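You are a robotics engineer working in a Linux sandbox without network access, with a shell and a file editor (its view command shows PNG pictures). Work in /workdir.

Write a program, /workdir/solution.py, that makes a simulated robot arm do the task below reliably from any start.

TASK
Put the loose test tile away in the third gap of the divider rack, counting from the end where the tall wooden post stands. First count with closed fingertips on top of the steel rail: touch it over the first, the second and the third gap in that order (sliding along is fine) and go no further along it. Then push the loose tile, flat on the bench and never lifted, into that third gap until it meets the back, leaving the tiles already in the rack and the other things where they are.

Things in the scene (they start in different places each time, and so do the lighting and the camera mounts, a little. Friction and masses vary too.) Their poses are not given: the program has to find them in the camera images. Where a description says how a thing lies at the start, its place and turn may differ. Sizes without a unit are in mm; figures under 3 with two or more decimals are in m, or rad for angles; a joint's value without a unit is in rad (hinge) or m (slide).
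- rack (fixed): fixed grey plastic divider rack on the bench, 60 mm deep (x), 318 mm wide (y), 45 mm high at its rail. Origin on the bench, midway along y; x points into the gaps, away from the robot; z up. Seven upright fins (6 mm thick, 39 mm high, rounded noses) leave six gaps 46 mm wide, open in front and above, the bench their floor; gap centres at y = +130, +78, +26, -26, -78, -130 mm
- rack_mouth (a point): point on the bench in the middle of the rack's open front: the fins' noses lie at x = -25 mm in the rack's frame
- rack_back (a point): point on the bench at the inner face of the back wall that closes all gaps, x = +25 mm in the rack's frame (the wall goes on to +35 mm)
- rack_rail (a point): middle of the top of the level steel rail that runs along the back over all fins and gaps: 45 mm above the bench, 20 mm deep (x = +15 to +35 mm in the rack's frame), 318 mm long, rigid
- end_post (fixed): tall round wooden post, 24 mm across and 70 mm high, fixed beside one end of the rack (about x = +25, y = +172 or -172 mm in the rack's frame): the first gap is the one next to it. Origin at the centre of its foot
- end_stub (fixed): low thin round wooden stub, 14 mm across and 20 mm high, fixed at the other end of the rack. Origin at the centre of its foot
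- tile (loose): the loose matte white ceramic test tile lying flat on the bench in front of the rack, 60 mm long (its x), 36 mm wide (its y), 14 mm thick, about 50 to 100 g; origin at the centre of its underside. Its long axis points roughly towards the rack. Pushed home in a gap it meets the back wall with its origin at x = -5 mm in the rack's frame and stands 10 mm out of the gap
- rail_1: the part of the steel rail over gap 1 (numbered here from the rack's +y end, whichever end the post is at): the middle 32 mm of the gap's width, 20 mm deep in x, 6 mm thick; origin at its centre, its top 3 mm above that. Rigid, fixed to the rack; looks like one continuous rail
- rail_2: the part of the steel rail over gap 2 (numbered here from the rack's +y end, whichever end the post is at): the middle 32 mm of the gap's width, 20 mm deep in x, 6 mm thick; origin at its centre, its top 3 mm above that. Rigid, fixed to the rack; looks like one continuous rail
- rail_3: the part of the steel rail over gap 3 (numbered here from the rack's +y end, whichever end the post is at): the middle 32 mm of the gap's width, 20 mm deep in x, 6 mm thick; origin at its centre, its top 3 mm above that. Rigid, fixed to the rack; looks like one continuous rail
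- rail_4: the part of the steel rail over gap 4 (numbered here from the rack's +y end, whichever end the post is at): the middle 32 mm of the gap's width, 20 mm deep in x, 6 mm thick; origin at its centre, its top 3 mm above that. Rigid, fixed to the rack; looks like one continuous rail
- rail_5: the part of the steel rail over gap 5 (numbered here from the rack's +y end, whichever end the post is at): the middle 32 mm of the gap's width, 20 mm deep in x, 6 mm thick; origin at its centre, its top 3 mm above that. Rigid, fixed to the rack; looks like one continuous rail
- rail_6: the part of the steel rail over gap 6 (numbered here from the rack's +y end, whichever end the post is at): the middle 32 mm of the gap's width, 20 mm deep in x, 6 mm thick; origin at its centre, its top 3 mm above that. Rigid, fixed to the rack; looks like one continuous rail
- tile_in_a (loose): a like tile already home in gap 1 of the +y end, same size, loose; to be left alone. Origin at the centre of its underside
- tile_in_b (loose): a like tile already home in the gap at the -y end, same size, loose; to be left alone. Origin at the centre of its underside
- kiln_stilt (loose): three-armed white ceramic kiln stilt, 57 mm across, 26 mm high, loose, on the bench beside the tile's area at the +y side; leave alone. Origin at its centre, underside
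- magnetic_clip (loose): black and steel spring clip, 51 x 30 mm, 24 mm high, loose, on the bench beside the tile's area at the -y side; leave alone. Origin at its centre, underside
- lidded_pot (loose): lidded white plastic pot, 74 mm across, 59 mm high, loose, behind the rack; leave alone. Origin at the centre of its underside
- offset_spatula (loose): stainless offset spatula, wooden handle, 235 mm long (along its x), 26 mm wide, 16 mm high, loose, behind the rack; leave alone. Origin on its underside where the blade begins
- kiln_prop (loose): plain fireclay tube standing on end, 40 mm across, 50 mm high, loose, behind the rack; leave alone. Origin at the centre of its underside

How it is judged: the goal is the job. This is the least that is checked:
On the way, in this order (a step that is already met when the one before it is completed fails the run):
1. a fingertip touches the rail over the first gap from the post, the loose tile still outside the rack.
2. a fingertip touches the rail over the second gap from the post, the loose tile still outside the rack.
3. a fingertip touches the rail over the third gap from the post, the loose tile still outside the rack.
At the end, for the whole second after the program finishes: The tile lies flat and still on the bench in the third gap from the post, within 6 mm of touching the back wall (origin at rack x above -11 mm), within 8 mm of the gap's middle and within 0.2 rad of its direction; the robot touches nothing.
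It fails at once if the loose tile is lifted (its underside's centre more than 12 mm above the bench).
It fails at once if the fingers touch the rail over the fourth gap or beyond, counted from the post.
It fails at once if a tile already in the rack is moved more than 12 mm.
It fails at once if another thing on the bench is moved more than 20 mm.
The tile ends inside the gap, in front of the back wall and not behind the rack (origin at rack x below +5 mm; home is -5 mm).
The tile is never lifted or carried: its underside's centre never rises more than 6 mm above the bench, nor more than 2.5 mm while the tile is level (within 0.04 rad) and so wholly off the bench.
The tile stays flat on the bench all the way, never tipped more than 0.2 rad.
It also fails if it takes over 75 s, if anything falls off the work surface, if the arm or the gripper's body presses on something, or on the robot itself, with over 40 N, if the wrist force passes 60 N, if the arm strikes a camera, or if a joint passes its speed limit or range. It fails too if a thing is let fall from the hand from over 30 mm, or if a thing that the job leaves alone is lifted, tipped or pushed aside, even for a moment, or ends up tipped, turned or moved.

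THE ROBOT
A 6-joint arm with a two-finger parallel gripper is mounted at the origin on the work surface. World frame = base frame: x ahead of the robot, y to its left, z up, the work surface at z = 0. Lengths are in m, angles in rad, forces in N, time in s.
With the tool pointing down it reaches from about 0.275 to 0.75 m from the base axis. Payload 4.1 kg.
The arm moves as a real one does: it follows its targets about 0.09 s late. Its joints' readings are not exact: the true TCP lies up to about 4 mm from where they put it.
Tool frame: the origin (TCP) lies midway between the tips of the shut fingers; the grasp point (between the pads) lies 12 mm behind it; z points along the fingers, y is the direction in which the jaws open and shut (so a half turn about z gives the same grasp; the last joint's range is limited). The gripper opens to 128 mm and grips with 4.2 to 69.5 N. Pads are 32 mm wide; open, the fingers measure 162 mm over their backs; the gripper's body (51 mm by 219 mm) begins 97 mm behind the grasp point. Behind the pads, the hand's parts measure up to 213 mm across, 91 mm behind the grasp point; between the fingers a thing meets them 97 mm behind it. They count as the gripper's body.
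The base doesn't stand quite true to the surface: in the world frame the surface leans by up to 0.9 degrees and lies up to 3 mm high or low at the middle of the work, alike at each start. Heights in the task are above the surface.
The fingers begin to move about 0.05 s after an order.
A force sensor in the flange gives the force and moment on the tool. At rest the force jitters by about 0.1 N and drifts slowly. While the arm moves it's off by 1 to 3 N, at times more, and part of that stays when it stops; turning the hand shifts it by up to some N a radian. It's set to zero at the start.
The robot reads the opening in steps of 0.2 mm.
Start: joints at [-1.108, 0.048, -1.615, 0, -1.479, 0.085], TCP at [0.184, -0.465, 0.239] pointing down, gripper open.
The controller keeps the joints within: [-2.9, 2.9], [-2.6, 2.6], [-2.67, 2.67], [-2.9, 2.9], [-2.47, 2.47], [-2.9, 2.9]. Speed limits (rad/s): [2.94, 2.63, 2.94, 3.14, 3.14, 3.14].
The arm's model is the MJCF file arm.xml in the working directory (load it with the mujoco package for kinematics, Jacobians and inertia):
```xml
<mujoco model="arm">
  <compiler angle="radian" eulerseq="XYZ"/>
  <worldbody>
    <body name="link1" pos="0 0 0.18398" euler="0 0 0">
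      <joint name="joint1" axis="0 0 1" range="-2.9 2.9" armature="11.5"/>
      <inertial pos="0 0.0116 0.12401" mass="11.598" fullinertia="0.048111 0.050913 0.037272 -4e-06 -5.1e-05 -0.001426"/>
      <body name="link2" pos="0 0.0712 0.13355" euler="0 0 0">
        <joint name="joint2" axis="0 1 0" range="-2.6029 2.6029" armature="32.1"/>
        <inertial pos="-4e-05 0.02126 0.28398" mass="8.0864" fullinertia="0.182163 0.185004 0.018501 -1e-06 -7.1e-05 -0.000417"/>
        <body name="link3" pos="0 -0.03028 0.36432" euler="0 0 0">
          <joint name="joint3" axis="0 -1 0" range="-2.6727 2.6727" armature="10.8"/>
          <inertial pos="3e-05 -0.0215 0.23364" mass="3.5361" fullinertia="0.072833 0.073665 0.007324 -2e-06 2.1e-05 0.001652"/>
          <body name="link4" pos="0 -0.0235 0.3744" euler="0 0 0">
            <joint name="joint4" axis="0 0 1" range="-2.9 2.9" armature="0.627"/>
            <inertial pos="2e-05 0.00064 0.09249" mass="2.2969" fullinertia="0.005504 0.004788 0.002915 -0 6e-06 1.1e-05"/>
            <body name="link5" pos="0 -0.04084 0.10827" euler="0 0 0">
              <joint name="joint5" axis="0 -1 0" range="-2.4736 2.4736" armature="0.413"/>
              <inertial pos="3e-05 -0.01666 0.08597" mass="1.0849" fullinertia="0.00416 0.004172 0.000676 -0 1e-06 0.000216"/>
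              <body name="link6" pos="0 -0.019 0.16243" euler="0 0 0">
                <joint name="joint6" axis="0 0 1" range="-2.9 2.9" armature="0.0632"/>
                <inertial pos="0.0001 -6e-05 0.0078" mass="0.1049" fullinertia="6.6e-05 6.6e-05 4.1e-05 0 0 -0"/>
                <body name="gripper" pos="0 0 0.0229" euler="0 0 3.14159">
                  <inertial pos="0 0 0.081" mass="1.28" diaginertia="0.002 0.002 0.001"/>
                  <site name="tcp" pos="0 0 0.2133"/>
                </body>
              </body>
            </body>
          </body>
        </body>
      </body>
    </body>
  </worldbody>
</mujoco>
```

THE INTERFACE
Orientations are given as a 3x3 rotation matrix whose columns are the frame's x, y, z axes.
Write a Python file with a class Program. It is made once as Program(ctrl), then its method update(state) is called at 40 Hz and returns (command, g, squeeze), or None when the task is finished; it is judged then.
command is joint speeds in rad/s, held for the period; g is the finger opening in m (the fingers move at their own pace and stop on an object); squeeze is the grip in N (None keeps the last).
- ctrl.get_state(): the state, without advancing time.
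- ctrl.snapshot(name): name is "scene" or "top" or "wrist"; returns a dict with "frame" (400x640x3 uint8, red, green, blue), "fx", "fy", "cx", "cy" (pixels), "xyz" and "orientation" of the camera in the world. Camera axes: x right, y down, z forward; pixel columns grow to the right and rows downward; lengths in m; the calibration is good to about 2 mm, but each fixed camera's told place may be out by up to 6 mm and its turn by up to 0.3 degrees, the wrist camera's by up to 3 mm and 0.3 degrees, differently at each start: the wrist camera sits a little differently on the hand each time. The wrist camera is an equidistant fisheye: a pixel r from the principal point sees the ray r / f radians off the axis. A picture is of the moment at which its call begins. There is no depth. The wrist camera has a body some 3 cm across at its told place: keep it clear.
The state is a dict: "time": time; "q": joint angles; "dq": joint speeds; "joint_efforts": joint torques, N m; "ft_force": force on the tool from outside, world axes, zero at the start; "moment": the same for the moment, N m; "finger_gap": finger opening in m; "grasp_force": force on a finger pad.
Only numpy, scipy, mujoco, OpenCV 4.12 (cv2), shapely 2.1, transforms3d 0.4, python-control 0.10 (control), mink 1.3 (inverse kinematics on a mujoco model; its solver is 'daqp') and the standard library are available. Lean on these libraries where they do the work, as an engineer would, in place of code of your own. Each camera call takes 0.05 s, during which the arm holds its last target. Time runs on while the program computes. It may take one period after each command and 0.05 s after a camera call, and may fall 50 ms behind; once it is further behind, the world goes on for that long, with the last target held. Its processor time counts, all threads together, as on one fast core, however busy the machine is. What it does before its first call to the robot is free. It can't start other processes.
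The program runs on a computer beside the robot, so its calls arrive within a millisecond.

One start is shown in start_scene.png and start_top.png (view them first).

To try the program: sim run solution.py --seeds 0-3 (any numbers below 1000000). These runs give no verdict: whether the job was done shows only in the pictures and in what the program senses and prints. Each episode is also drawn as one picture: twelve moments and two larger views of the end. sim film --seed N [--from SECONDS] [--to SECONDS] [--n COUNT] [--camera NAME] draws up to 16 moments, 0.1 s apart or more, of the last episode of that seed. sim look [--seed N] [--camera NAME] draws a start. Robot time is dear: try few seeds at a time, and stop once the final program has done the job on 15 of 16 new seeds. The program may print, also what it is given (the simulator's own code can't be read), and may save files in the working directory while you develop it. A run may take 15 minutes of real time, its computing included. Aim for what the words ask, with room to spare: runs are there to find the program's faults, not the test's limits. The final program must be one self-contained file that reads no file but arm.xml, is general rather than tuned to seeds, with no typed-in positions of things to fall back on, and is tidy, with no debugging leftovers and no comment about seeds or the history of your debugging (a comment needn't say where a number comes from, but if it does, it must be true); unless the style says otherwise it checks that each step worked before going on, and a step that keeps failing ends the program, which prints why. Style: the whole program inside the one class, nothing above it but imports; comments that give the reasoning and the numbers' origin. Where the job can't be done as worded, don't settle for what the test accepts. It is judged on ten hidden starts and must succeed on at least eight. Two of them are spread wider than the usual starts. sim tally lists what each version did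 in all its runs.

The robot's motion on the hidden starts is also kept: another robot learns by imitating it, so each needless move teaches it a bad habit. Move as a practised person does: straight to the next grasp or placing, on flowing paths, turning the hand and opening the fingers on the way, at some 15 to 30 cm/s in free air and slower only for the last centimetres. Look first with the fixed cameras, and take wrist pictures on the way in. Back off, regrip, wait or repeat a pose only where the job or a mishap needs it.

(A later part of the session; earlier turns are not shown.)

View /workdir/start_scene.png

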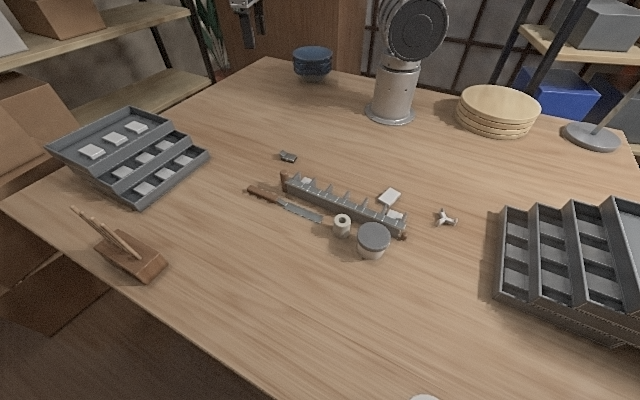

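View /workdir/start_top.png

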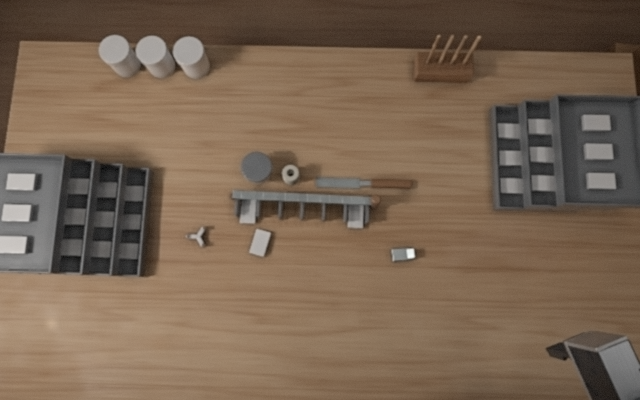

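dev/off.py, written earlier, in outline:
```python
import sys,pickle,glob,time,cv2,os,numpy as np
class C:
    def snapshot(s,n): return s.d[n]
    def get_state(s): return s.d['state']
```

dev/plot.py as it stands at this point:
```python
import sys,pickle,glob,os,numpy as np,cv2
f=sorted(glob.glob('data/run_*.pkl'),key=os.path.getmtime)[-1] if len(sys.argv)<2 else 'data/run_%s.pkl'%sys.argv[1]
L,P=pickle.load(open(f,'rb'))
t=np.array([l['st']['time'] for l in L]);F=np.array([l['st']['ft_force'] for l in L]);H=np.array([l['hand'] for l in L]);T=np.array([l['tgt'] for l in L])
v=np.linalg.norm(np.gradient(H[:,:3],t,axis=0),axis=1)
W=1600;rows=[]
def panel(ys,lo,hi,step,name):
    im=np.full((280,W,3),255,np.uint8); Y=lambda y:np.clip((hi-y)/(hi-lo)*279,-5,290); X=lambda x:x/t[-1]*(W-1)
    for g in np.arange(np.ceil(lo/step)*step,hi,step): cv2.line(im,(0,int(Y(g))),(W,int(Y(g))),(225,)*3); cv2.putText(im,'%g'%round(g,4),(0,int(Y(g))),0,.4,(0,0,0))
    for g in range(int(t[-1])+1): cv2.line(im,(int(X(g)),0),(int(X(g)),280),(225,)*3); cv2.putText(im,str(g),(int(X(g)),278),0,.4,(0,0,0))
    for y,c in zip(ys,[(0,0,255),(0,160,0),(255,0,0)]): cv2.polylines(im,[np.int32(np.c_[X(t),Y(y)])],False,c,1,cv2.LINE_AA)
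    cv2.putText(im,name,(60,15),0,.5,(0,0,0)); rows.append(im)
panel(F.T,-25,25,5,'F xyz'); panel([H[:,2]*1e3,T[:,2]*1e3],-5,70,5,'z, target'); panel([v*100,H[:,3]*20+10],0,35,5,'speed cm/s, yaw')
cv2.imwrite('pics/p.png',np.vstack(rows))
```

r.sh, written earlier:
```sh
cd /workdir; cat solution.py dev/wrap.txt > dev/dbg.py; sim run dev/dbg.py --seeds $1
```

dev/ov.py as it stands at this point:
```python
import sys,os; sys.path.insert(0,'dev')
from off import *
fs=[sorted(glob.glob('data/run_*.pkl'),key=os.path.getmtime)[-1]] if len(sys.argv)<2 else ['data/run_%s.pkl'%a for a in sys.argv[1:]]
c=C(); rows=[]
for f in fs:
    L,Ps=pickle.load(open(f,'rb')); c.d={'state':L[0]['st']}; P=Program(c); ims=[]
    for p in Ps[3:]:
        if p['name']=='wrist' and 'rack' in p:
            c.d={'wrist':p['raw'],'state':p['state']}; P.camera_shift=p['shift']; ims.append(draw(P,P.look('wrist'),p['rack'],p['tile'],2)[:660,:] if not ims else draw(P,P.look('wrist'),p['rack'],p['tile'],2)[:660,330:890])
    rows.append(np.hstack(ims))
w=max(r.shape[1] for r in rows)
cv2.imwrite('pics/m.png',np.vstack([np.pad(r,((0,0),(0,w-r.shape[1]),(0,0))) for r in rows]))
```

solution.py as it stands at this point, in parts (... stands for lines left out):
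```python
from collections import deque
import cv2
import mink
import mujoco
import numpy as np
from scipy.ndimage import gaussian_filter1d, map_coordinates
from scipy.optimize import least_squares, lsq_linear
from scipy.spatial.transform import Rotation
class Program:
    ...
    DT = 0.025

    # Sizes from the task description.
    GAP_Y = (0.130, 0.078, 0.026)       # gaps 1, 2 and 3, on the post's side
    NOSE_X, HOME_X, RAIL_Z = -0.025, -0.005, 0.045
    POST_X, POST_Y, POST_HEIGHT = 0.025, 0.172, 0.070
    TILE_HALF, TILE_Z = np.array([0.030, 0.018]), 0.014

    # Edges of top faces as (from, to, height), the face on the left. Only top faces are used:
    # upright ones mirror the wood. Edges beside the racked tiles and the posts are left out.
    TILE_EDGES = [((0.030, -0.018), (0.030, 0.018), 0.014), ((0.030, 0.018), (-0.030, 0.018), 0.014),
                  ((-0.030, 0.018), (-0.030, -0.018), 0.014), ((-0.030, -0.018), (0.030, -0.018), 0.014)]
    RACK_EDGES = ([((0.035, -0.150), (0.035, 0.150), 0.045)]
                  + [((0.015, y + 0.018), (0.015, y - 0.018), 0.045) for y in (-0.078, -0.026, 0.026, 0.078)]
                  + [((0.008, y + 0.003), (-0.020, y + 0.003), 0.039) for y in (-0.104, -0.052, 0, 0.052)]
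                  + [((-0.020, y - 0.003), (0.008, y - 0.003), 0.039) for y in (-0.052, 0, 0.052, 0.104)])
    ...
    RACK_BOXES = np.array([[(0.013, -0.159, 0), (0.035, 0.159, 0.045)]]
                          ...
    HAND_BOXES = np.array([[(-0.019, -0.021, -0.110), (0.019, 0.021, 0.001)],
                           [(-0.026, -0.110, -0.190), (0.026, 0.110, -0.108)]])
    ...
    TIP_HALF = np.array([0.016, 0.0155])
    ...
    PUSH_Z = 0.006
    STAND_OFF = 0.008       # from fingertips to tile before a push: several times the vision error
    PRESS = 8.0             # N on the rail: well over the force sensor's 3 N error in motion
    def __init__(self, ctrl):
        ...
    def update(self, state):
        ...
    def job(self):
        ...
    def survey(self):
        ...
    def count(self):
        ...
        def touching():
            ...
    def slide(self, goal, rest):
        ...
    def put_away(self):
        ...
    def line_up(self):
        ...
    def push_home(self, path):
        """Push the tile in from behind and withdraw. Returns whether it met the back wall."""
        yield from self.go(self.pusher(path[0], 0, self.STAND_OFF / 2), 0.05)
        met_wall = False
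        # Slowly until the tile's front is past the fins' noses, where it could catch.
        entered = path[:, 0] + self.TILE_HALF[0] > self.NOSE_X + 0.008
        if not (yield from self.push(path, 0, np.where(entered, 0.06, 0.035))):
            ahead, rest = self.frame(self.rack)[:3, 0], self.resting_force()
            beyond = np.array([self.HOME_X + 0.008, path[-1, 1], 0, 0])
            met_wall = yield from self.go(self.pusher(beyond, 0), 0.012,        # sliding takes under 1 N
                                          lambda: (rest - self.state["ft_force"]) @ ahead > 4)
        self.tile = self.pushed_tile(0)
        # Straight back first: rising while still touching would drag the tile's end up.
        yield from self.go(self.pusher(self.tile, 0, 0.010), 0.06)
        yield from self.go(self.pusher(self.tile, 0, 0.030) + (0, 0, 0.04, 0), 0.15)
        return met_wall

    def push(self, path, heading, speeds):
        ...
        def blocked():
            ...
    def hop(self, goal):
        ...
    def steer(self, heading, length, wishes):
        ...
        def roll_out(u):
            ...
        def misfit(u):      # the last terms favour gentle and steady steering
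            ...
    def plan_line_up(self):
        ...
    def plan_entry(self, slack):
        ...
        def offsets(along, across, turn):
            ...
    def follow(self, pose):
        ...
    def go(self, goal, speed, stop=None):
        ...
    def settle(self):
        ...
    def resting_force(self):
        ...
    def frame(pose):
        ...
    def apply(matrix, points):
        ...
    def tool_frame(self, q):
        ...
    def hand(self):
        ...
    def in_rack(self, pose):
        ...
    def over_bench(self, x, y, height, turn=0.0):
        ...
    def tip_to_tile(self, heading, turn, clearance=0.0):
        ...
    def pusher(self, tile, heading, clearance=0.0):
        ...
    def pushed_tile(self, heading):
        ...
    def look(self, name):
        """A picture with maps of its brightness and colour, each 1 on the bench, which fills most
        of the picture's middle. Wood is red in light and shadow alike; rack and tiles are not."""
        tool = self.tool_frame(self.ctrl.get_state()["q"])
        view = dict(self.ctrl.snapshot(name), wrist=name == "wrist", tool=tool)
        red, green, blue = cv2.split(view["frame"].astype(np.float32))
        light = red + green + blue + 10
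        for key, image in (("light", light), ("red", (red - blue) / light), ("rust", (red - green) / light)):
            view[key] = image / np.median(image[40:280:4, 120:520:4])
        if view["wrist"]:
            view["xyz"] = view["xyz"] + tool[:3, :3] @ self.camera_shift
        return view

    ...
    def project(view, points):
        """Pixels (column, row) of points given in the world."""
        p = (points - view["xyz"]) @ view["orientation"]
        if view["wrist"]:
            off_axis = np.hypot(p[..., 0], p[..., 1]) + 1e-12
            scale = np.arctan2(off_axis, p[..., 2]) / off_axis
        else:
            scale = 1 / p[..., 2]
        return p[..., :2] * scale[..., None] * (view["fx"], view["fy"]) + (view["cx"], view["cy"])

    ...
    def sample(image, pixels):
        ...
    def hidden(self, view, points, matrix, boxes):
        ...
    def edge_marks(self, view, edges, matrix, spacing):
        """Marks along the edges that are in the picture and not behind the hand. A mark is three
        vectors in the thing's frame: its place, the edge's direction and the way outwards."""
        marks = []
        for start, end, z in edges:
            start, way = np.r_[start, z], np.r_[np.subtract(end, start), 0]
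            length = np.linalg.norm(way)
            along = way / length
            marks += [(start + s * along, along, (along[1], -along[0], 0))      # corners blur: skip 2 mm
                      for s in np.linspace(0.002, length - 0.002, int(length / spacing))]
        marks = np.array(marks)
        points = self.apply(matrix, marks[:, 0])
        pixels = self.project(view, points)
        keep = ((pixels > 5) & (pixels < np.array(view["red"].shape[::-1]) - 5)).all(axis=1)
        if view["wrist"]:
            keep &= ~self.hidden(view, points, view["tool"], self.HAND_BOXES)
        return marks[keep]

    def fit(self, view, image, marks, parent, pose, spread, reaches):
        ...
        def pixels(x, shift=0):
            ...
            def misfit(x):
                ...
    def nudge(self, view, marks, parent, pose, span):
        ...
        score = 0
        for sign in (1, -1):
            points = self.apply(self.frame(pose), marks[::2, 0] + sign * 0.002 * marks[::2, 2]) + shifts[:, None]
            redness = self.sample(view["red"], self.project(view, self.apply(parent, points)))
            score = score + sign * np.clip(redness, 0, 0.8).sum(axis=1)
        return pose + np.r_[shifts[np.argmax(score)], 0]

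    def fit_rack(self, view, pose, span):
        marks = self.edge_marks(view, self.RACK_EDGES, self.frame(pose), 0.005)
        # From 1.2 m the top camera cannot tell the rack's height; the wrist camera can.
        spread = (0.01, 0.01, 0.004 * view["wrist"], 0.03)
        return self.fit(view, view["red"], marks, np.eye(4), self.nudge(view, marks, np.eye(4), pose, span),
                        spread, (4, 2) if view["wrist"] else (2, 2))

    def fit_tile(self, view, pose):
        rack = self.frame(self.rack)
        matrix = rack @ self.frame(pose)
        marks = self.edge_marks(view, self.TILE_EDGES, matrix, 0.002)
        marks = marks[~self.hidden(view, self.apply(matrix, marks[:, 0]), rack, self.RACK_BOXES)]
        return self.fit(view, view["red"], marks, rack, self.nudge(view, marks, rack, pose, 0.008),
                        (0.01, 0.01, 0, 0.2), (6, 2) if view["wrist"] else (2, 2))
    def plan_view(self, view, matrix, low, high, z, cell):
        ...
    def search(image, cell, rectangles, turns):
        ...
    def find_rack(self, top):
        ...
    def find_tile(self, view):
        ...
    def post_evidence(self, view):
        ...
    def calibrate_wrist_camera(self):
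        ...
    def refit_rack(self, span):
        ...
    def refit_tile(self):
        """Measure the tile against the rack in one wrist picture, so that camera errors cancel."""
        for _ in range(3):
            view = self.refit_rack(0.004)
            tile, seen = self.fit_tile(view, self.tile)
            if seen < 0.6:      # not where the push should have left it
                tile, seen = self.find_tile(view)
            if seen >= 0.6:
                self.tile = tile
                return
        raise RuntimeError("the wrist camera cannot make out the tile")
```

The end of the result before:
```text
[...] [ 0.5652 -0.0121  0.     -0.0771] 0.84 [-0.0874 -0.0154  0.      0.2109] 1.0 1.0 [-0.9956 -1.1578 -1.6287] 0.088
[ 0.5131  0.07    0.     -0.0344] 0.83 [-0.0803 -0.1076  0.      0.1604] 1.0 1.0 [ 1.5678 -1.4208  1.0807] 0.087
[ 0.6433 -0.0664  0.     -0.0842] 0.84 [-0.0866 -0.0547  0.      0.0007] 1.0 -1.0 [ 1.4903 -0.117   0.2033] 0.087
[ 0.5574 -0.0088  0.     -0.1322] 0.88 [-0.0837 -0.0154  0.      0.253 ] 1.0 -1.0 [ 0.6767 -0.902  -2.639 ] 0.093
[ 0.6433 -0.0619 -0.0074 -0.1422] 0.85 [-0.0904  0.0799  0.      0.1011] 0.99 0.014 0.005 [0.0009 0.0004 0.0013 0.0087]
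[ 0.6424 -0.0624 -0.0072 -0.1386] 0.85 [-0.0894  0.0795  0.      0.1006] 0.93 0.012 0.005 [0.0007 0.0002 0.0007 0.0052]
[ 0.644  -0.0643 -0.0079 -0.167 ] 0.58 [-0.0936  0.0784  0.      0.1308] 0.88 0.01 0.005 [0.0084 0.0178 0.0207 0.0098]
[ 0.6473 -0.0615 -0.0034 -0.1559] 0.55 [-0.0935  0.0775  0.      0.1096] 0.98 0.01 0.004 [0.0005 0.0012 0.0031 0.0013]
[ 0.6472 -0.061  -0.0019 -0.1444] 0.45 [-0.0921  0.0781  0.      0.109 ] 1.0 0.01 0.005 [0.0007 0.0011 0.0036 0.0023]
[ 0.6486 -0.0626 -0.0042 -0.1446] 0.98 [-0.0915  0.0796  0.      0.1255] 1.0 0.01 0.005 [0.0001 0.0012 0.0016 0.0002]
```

```bash
cd /workdir; cat > dev/t6.py <<'E'
import sys; sys.path.insert(0,'dev')
from off import *
c=C(); c.d=pickle.load(open(sorted(glob.glob('data/cap_*.pkl'))[3],'rb')); P=Program(c); P.survey(); r0=P.rack.copy(); t0=P.tile.copy()
log,pics=pickle.load(open('data/explore.pkl','rb')); b=pickle.load(open('data/bad0.pkl','rb'))[1][3]; o=[]
for n,p,st in pics+[('wrist',b['raw'],b['state'])]:
    c.d={n:p,'state':st}
    if n=='wrist':
        v=P.look(n); P.rack,q=P.fit_rack(v,r0,.018); t2,q2=P.fit_tile(v,t0)
        u,w=P.project(v,P.apply(P.frame(P.rack),(-.02,0,.03))); u=int(np.clip(u-150,0,340)); w=int(np.clip(w-60,0,400))
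        o.append(draw(P,v,P.rack,t2,4)[w*4:w*4+520,u*4:u*4+1200])
cv2.imwrite('pics/m.png',np.vstack([np.hstack([o[0],o[2]]),np.hstack([o[3],o[5]])]))
E
python dev/t6.py
```

View /workdir/pics/m.png

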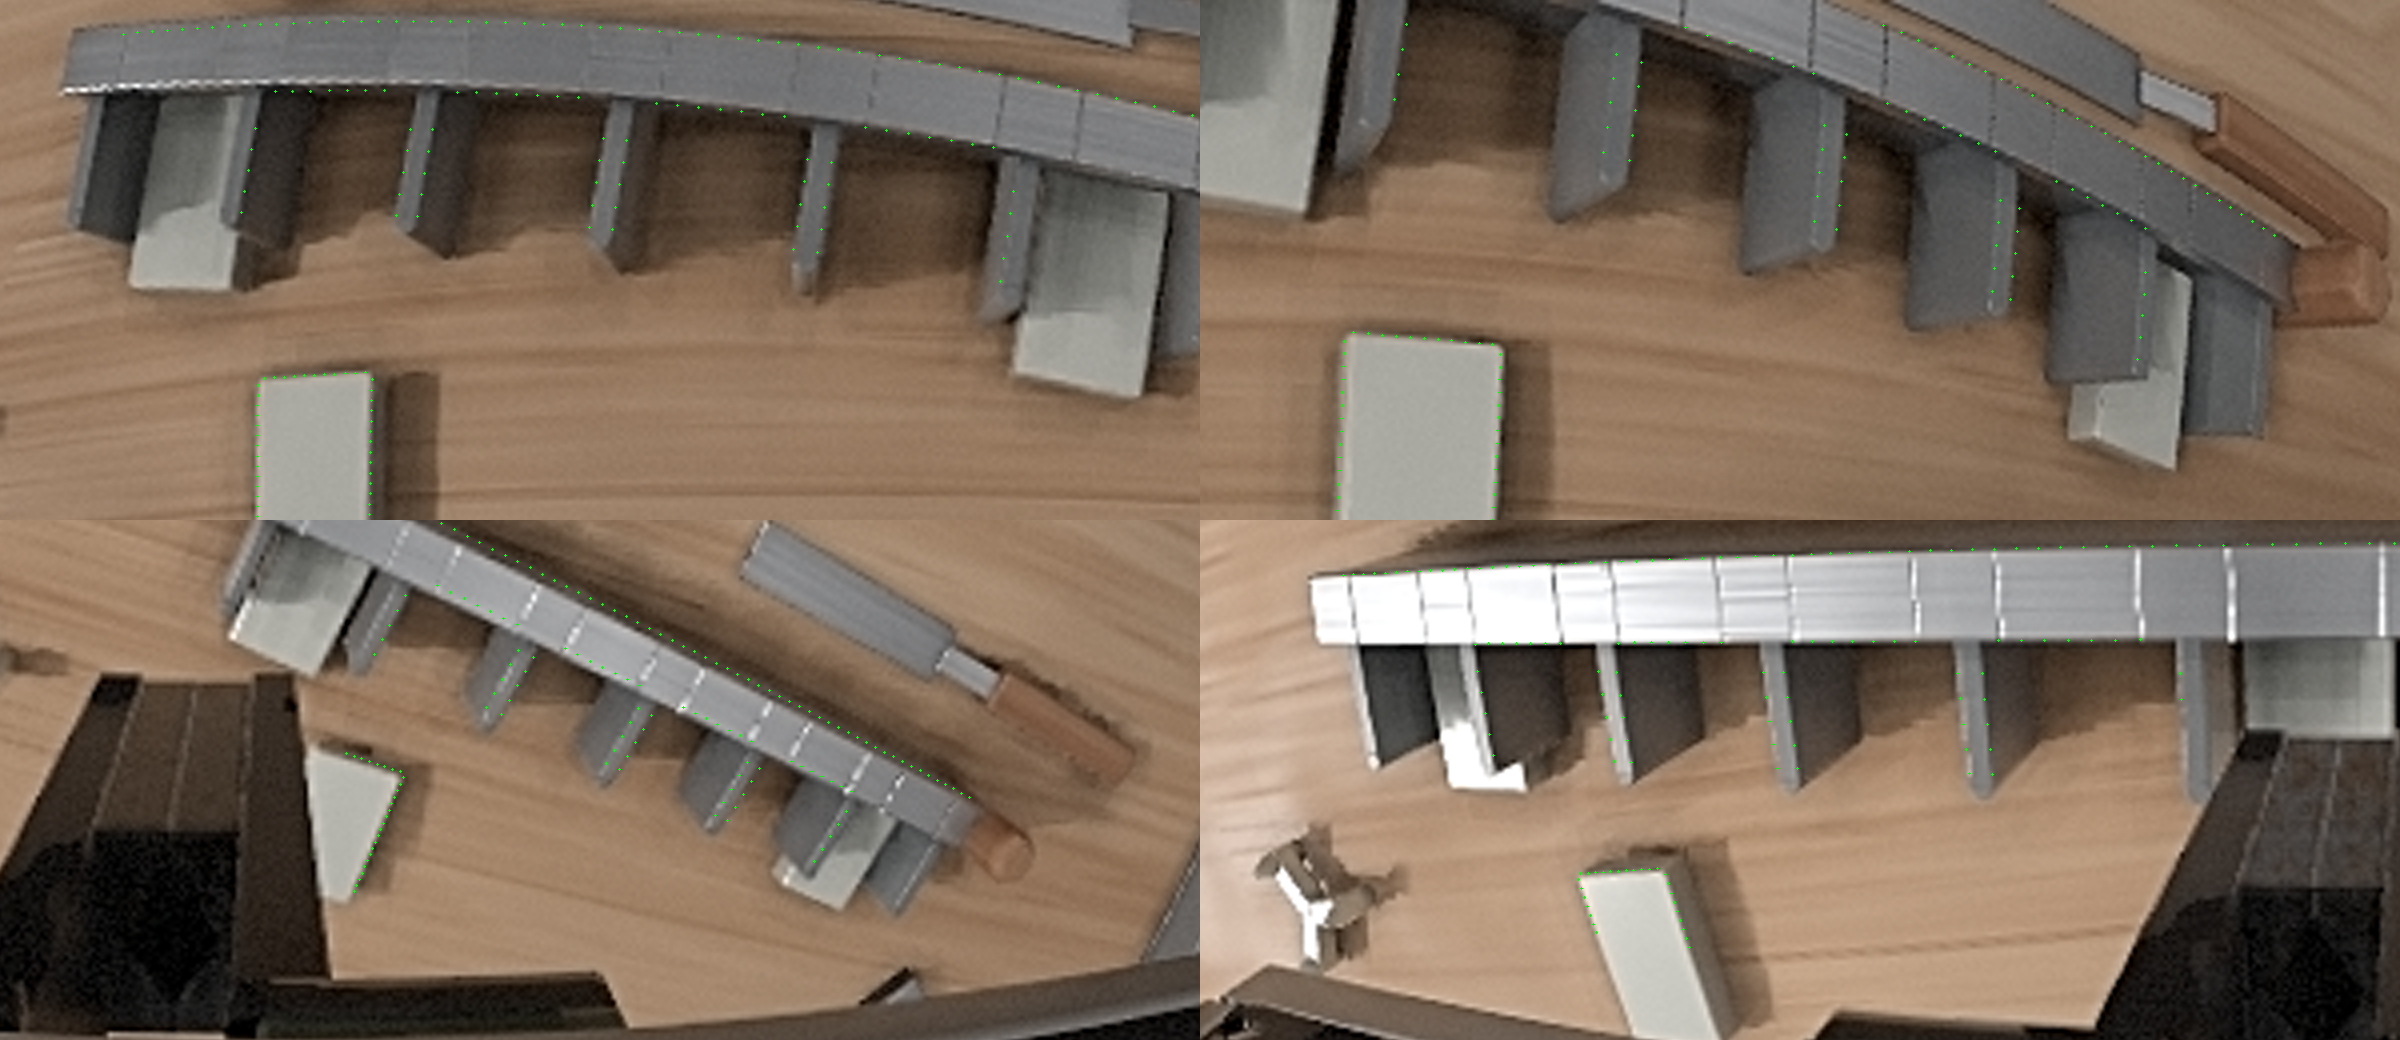

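```bash
cd /workdir; python - <<'E'
s=open('solution.py').read()
def rep(a,b):
    global s
    assert s.count(a)==1,a
    s=s.replace(a,b)
rep('''        """Marks along the edges that are in the picture and not behind the hand. A mark is three
        vectors in the thing's frame: its place, the edge's direction and the way outwards."""''','''        """Marks along the edges that show clearly. A mark is three vectors in the thing's frame:
        its place, the edge's direction and the way outwards."""''')
rep('''        if view["wrist"]:
            keep &=''','''        # An upright face looks grey in the light and mirrors the wood in the shade, so an edge is
        # only trusted where the face below it is turned away or under 1.5 pixels wide.
        sight = view["xyz"] - points
        facing = (sight * (marks[:, 2] @ matrix[:3, :3].T)).sum(axis=1)
        keep &= view["fx"] * marks[:, 0, 2] * facing / (sight ** 2).sum(axis=1) < 1.5
        if view["wrist"]:
            keep &=''')
rep('''    # Edges of top faces as (from, to, height), the face on the left. Only top faces are used:
    # upright ones mirror the wood. Edges beside the racked tiles and the posts are left out.''','''    # Edges of top faces as (from, to, height), the face on the left. Those beside the racked
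    # tiles and the posts have no bench behind them and are left out.''')
rep("self.RACK_EDGES, self.frame(pose), 0.005)","self.RACK_EDGES, self.frame(pose), 0.004)")
open('solution.py','w').write(s)
s=open('dev/wrap.txt').read()
s=s.replace("[[0,1,5]]","[[0,1,3]]").replace("t[5]","t[3]").replace("fit_boxes","fit").replace("round(r[1],2)","round(float(r[1]),2)")
s=s.replace("s.id='%.3f_%.3f'%(s.rack[0],s.rack[1])","s.id='%.3f_%.3f'%(s.rack[0],s.rack[1])").replace("len(s.L)%100==0","len(s.L)%1000==0")
open('dev/wrap.txt','w').write(s)
E
OMP_NUM_THREADS=1 python dev/off.py
```

```text
[ 0.6366 -0.0038  0.      0.1237] 0.88 [-0.0856 -0.0372  0.     -0.0874] 1.0 1.0 [ 2.5175  1.4094 -0.1301] 0.088
[ 0.5742 -0.0131  0.     -0.1261] 0.82 [-0.0894 -0.016   0.     -0.0543] 1.0 1.0 [ 3.366  -0.7082 -1.0181] 0.087
[0.6426 0.0478 0.     0.0222] 0.88 [-0.0836 -0.0165  0.      0.1113] 1.0 1.0 [ 1.0762 -0.6951  1.0038] 0.085
[ 0.6505 -0.0609  0.     -0.1503] 0.79 [-0.0925  0.0778  0.      0.1123] 1.0 -1.0 [ 2.8592 -1.5948  0.8401] 0.087
[ 0.566  -0.0122  0.     -0.0808] 0.76 [-0.0882 -0.0157  0.      0.2138] 1.0 1.0 [-0.9956 -1.1578 -1.6287] 0.089
[ 0.5139  0.071   0.     -0.0345] 0.88 [-0.081  -0.1087  0.      0.1626] 1.0 1.0 [ 1.5678 -1.4208  1.0807] 0.086
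[ 0.6434 -0.0673  0.     -0.0831] 0.88 [-0.0868 -0.0536  0.     -0.0016] 1.0 -1.0 [ 1.4903 -0.117   0.2033] 0.085
[ 0.5579 -0.0083  0.     -0.1333] 0.85 [-0.0841 -0.0161  0.      0.2537] 1.0 -1.0 [ 0.6767 -0.902  -2.639 ] 0.089
[ 0.6426 -0.0627 -0.0029 -0.1495] 0.94 [-0.0903  0.0783  0.      0.1135] 1.0 0.012 0.004 [0.0019 0.001  0.0035 0.0064]
[ 0.6427 -0.0624 -0.0046 -0.1499] 0.92 [-0.0906  0.0785  0.      0.1151] 1.0 0.01 0.004 [0.001  0.0002 0.0012 0.0085]
[ 0.6434 -0.0641 -0.0079 -0.1614] 1.0 [-0.0923  0.0781  0.      0.1244] 1.0 0.009 0.005 [0.0006 0.0006 0.0008 0.0034]
[ 0.6429 -0.0624 -0.0075 -0.1509] 0.8 [-0.0904  0.0784  0.      0.1177] 1.0 0.008 0.004 [0.0003 0.0003 0.0011 0.0021]
[ 0.6438 -0.0626 -0.0079 -0.1473] 0.86 [-0.0925  0.0791  0.      0.1088] 1.0 0.008 0.005 [0.0003 0.0003 0.0013 0.0016]
[ 0.6481 -0.0617 -0.005  -0.1451] 1.0 [-0.0925  0.0798  0.      0.1123] 0.0 0.008 0.001 [0.0001 0.0005 0.0007 0.0009]
```

```bash
cd /workdir; bash dev/r.sh 0; python dev/plot.py; python dev/ov.py
```

View /workdir/pics/p.png

View /workdir/pics/m.png

```text
seed 0: ran (15.13 s, 0.08 s of it while the program computed)
  peaks (forces smoothed over 0.04 s; joint_speed as a share of its limit): {'wrist_N': 14.54, 'joint_speed': 0.2}
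  printed:
    survey [ 0.6505 -0.0609 -0.1503] [-0.0925  0.0778  0.1123] side -1.0 shift [ 2.8 -1.6  0.8] post [-0.37, -0.79]
    t=2.38 rack [ 0.645  -0.0627 -0.0045 -0.143 ] [0.79, 1.0, 1.0, 1.0]
    slide z0 -0.0078 z1 -0.0067 vision -0.0045 F min/med/max 3.5 8.6 15.2 post -0.72
    t=10.13 rack [ 0.641  -0.0627 -0.0063 -0.1432] [1.0]
        tile [-91.73  -0.54  -0.  ] -> [-86.86  -0.41   0.  ] [1.0] cpu 13
    t=13.43 rack [ 0.6447 -0.0632 -0.0054 -0.1496] [0.93]
        tile [-1.73  0.04 -0.  ] -> [-4.66  0.65  0.01] [0.94] cpu 10
    The tile is home in the third gap.
    file 0.651_-0.061
seed 0 drawn, picture: /workdir/pics/film_13_0.png
1 run
```

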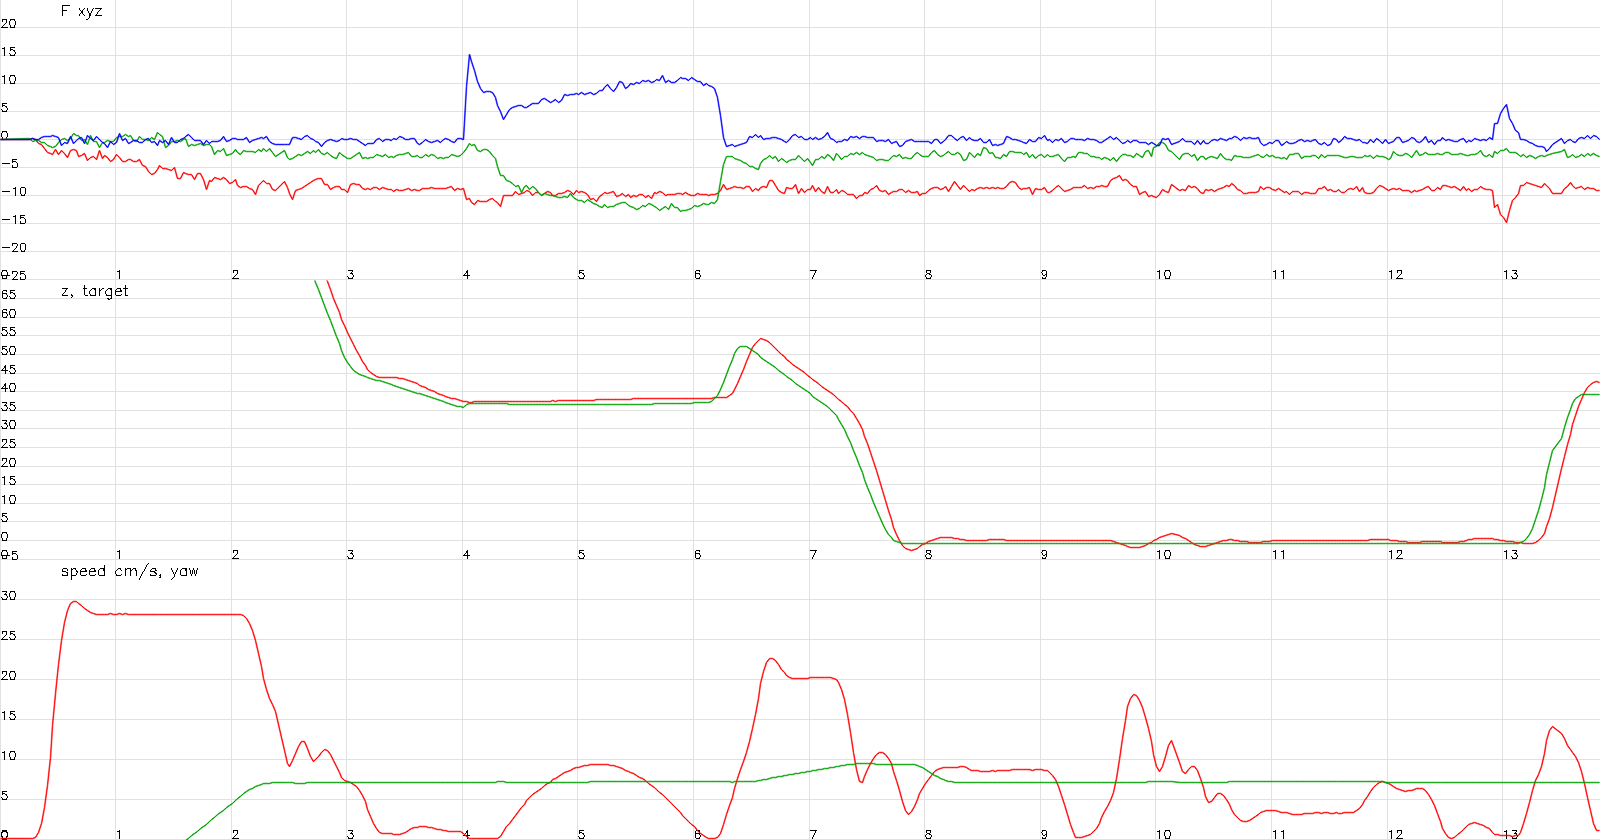

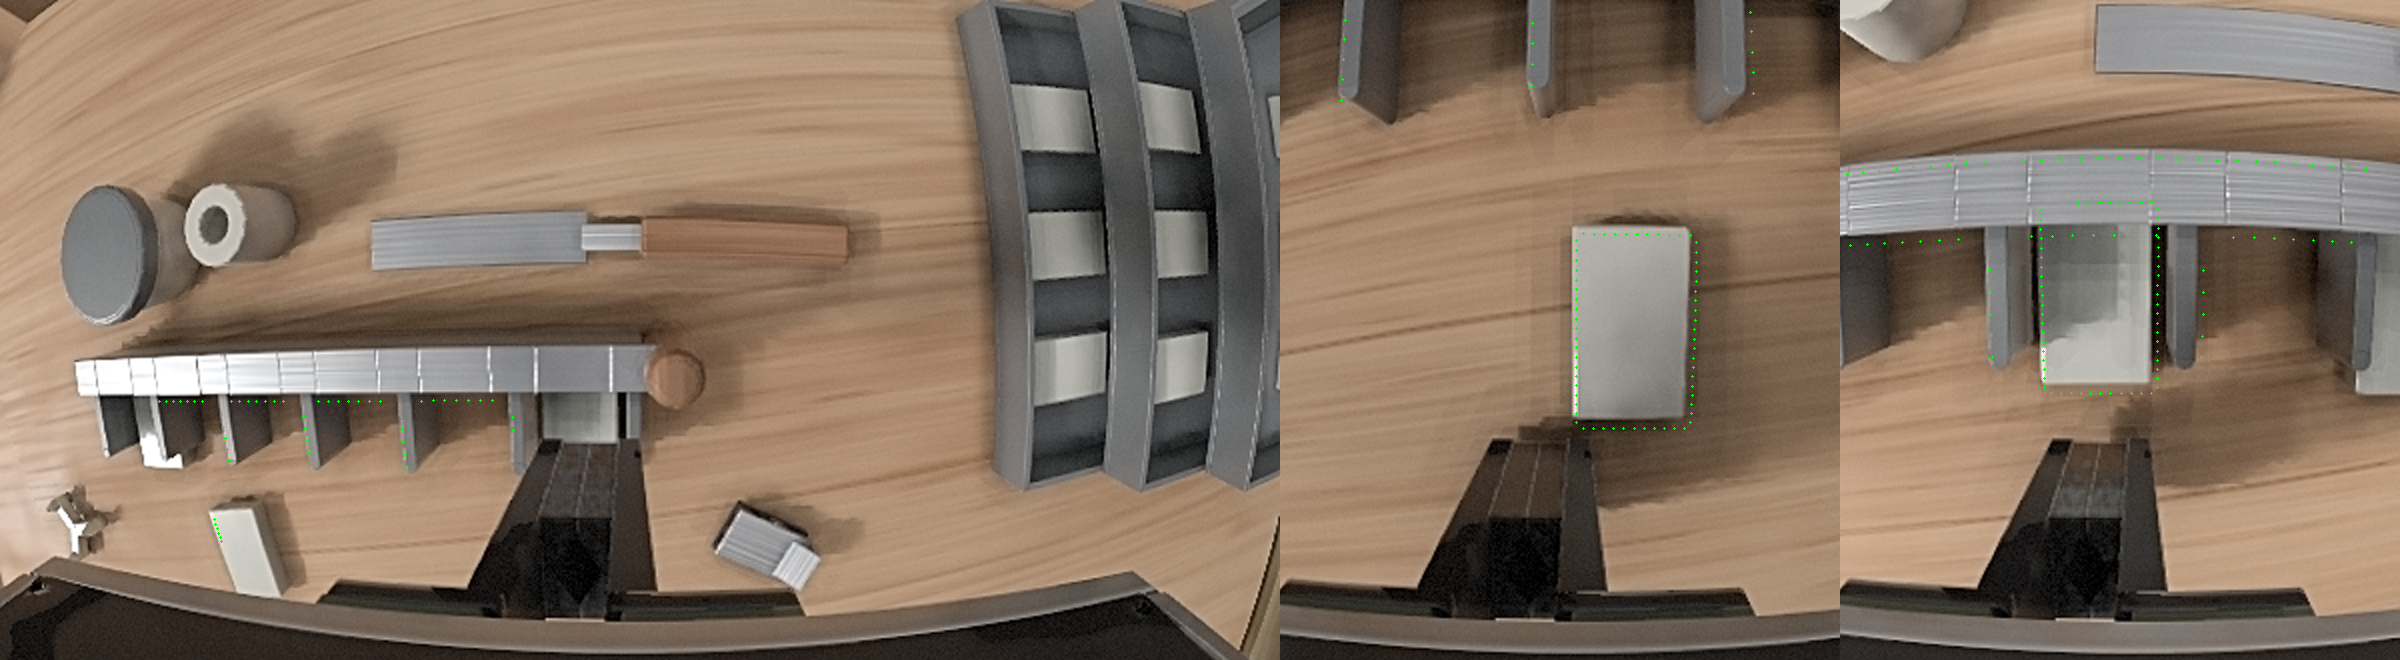

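```bash
cd /workdir; python - <<'E'
s=open('solution.py').read()
def rep(a,b):
    global s
    assert s.count(a)==1,a
    s=s.replace(a,b)
rep('''    def fit_rack(self, view, pose, span):
        marks = self.edge_marks(view, self.RACK_EDGES, self.frame(pose), 0.004)
        # From 1.2 m the top camera cannot tell the rack's height; the wrist camera can.
        spread = (0.01, 0.01, 0.004 * view["wrist"], 0.03)
        return self.fit(view, view["red"], marks, np.eye(4), self.nudge(view, marks, np.eye(4), pose, span),
                        spread, (4, 2) if view["wrist"] else (2, 2))
''','''    def fit_rack(self, view, pose, span):
        """Fit the rack from a guess that may be `span` out. A span of 0 is for a guess that is
        already good: it is held firmly, since from low down the rail is out of the picture."""
        marks = self.edge_marks(view, self.RACK_EDGES, self.frame(pose), 0.004)
        spread = (0.0005, 0.001, 0.002, 0.003)
        if span:        # from 1.2 m the top camera cannot tell the rack's height; the wrist camera can
            pose, spread = self.nudge(view, marks, np.eye(4), pose, span), (0.01, 0.01, 0.004 * view["wrist"], 0.03)
        return self.fit(view, view["red"], marks, np.eye(4), pose, spread, (5, 2) if view["wrist"] else (2, 2))
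''')
rep("view = self.refit_rack(0.004)","view = self.refit_rack(0)")
rep("np.where(entered, 0.06, 0.035)","np.where(entered, 0.06, 0.045)")
open('solution.py','w').write(s)
s=open('dev/ov.py').read()
s=s.replace("P.camera_shift=p['shift']; ","")
open('dev/ov.py','w').write(s)
E
bash dev/r.sh 1-4
```

View /workdir/pics/film_13_0.png

```text
seed 1: ran (14.16 s, 0.08 s of it while the program computed)
  peaks (forces smoothed over 0.04 s; joint_speed as a share of its limit): {'wrist_N': 14.61, 'joint_speed': 0.22}
  printed:
    survey [ 0.6366 -0.0038  0.1237] [-0.0856 -0.0372 -0.0874] side 1.0 shift [ 2.5  1.4 -0.1] post [0.63, 1.01]
    t=3.08 rack [ 0.6383 -0.015  -0.0073  0.1333] [0.88, 1.0, 1.0, 1.0]
    slide z0 -0.0045 z1 -0.0057 vision -0.0073 F min/med/max -0.1 6.3 15.8 post 1.06
    t=9.76 rack [ 0.6383 -0.014  -0.0055  0.1333] [1.0]
        tile [-84.79   0.51   0.  ] -> [-83.45   0.32   0.  ] [1.0] cpu 12
    t=12.46 rack [ 0.6391 -0.014  -0.0054  0.1256] [0.92]
        tile [-4.75  0.06  0.  ] -> [-5.24 -0.46  0.01] [1.0] cpu 14
    The tile is home in the third gap.
    file 0.637_-0.004
seed 2: ran (13.66 s, 0.08 s of it while the program computed)
  peaks (forces smoothed over 0.04 s; joint_speed as a share of its limit): {'wrist_N': 18.71, 'joint_speed': 0.22}
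  printed:
    survey [ 0.5742 -0.0131 -0.1261] [-0.0894 -0.016  -0.0543] side 1.0 shift [ 3.4 -0.7 -1.1] post [0.42, 1.4]
    t=2.98 rack [ 0.5658 -0.0166 -0.0068 -0.1303] [0.82, 1.0, 1.0, 1.0]
    slide z0 -0.0043 z1 -0.0051 vision -0.0068 F min/med/max 4.6 6.2 24.8 post 1.17
    t=9.23 rack [ 0.5658 -0.0164 -0.0044 -0.1303] [1.0]
        tile [-88.63   1.04   0.  ] -> [-87.81   1.58   0.  ] [1.0] cpu 12
    t=11.96 rack [ 0.5662 -0.0167 -0.0048 -0.1318] [0.9]
        tile [-4.61  0.11  0.  ] -> [-5.25 -1.68 -0.01] [0.92] cpu 15
    The tile is home in the third gap.
    file 0.574_-0.013
seed 3: ran (13.78 s, 0.08 s of it while the program computed)
  peaks (forces smoothed over 0.04 s; joint_speed as a share of its limit): {'wrist_N': 10.34, 'joint_speed': 0.23}
  printed:
    survey [0.6426 0.0478 0.0222] [-0.0836 -0.0165  0.1113] side 1.0 shift [ 1.1 -0.7  1. ] post [0.41, 0.84]
    t=3.28 rack [ 0.6406  0.0488 -0.007   0.0224] [0.88, 1.0, 1.0, 1.0]
    slide z0 -0.0041 z1 -0.0051 vision -0.0070 F min/med/max 4.4 5.7 11.1 post 0.69
    t=9.46 rack [ 0.6406  0.0486 -0.0052  0.0223] [1.0]
        tile [-83.96   0.95   0.  ] -> [-84.39   2.02   0.  ] [1.0] cpu 13
    t=12.08 rack [ 0.6409  0.0487 -0.0053  0.0162] [1.0]
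        tile [-4.52  0.13  0.  ] -> [-4.68 -1.31  0.  ] [0.94] cpu 15
    The tile is home in the third gap.
    file 0.643_0.048
seed 4: ran (13.18 s, 0.08 s of it while the program computed)
  peaks (forces smoothed over 0.04 s; joint_speed as a share of its limit): {'wrist_N': 18.26, 'joint_speed': 0.22}
  printed:
    survey [ 0.5579 -0.0083 -0.1333] [-0.0841 -0.0161  0.2537] side -1.0 shift [ 0.7 -0.9 -2.7] post [-0.43, -0.55]
    t=2.26 rack [ 0.562  -0.0096 -0.0029 -0.1248] [0.85, 1.0, 1.0, 1.0]
    slide z0 -0.0064 z1 -0.0054 vision -0.0029 F min/med/max 4.4 8.5 17.8 post -0.88
    t=8.91 rack [ 0.562  -0.0096 -0.0048 -0.1248] [1.0]
        tile [-81.13  -0.03  -0.  ] -> [-82.26  -0.37   0.01] [1.0] cpu 14
    t=11.48 rack [ 0.5617 -0.0096 -0.0042 -0.1305] [0.99]
        tile [-5.67  0.07  0.  ] -> [-4.67  0.52  0.01] [0.99] cpu 14
    The tile is home in the third gap.
    file 0.558_-0.008
seed 1 drawn, picture: /workdir/pics/film_17_1.png
seed 2 drawn, picture: /workdir/pics/film_17_2.png
seed 3 drawn, picture: /workdir/pics/film_17_3.png
seed 4 drawn, picture: /workdir/pics/film_17_4.png
4 run
```

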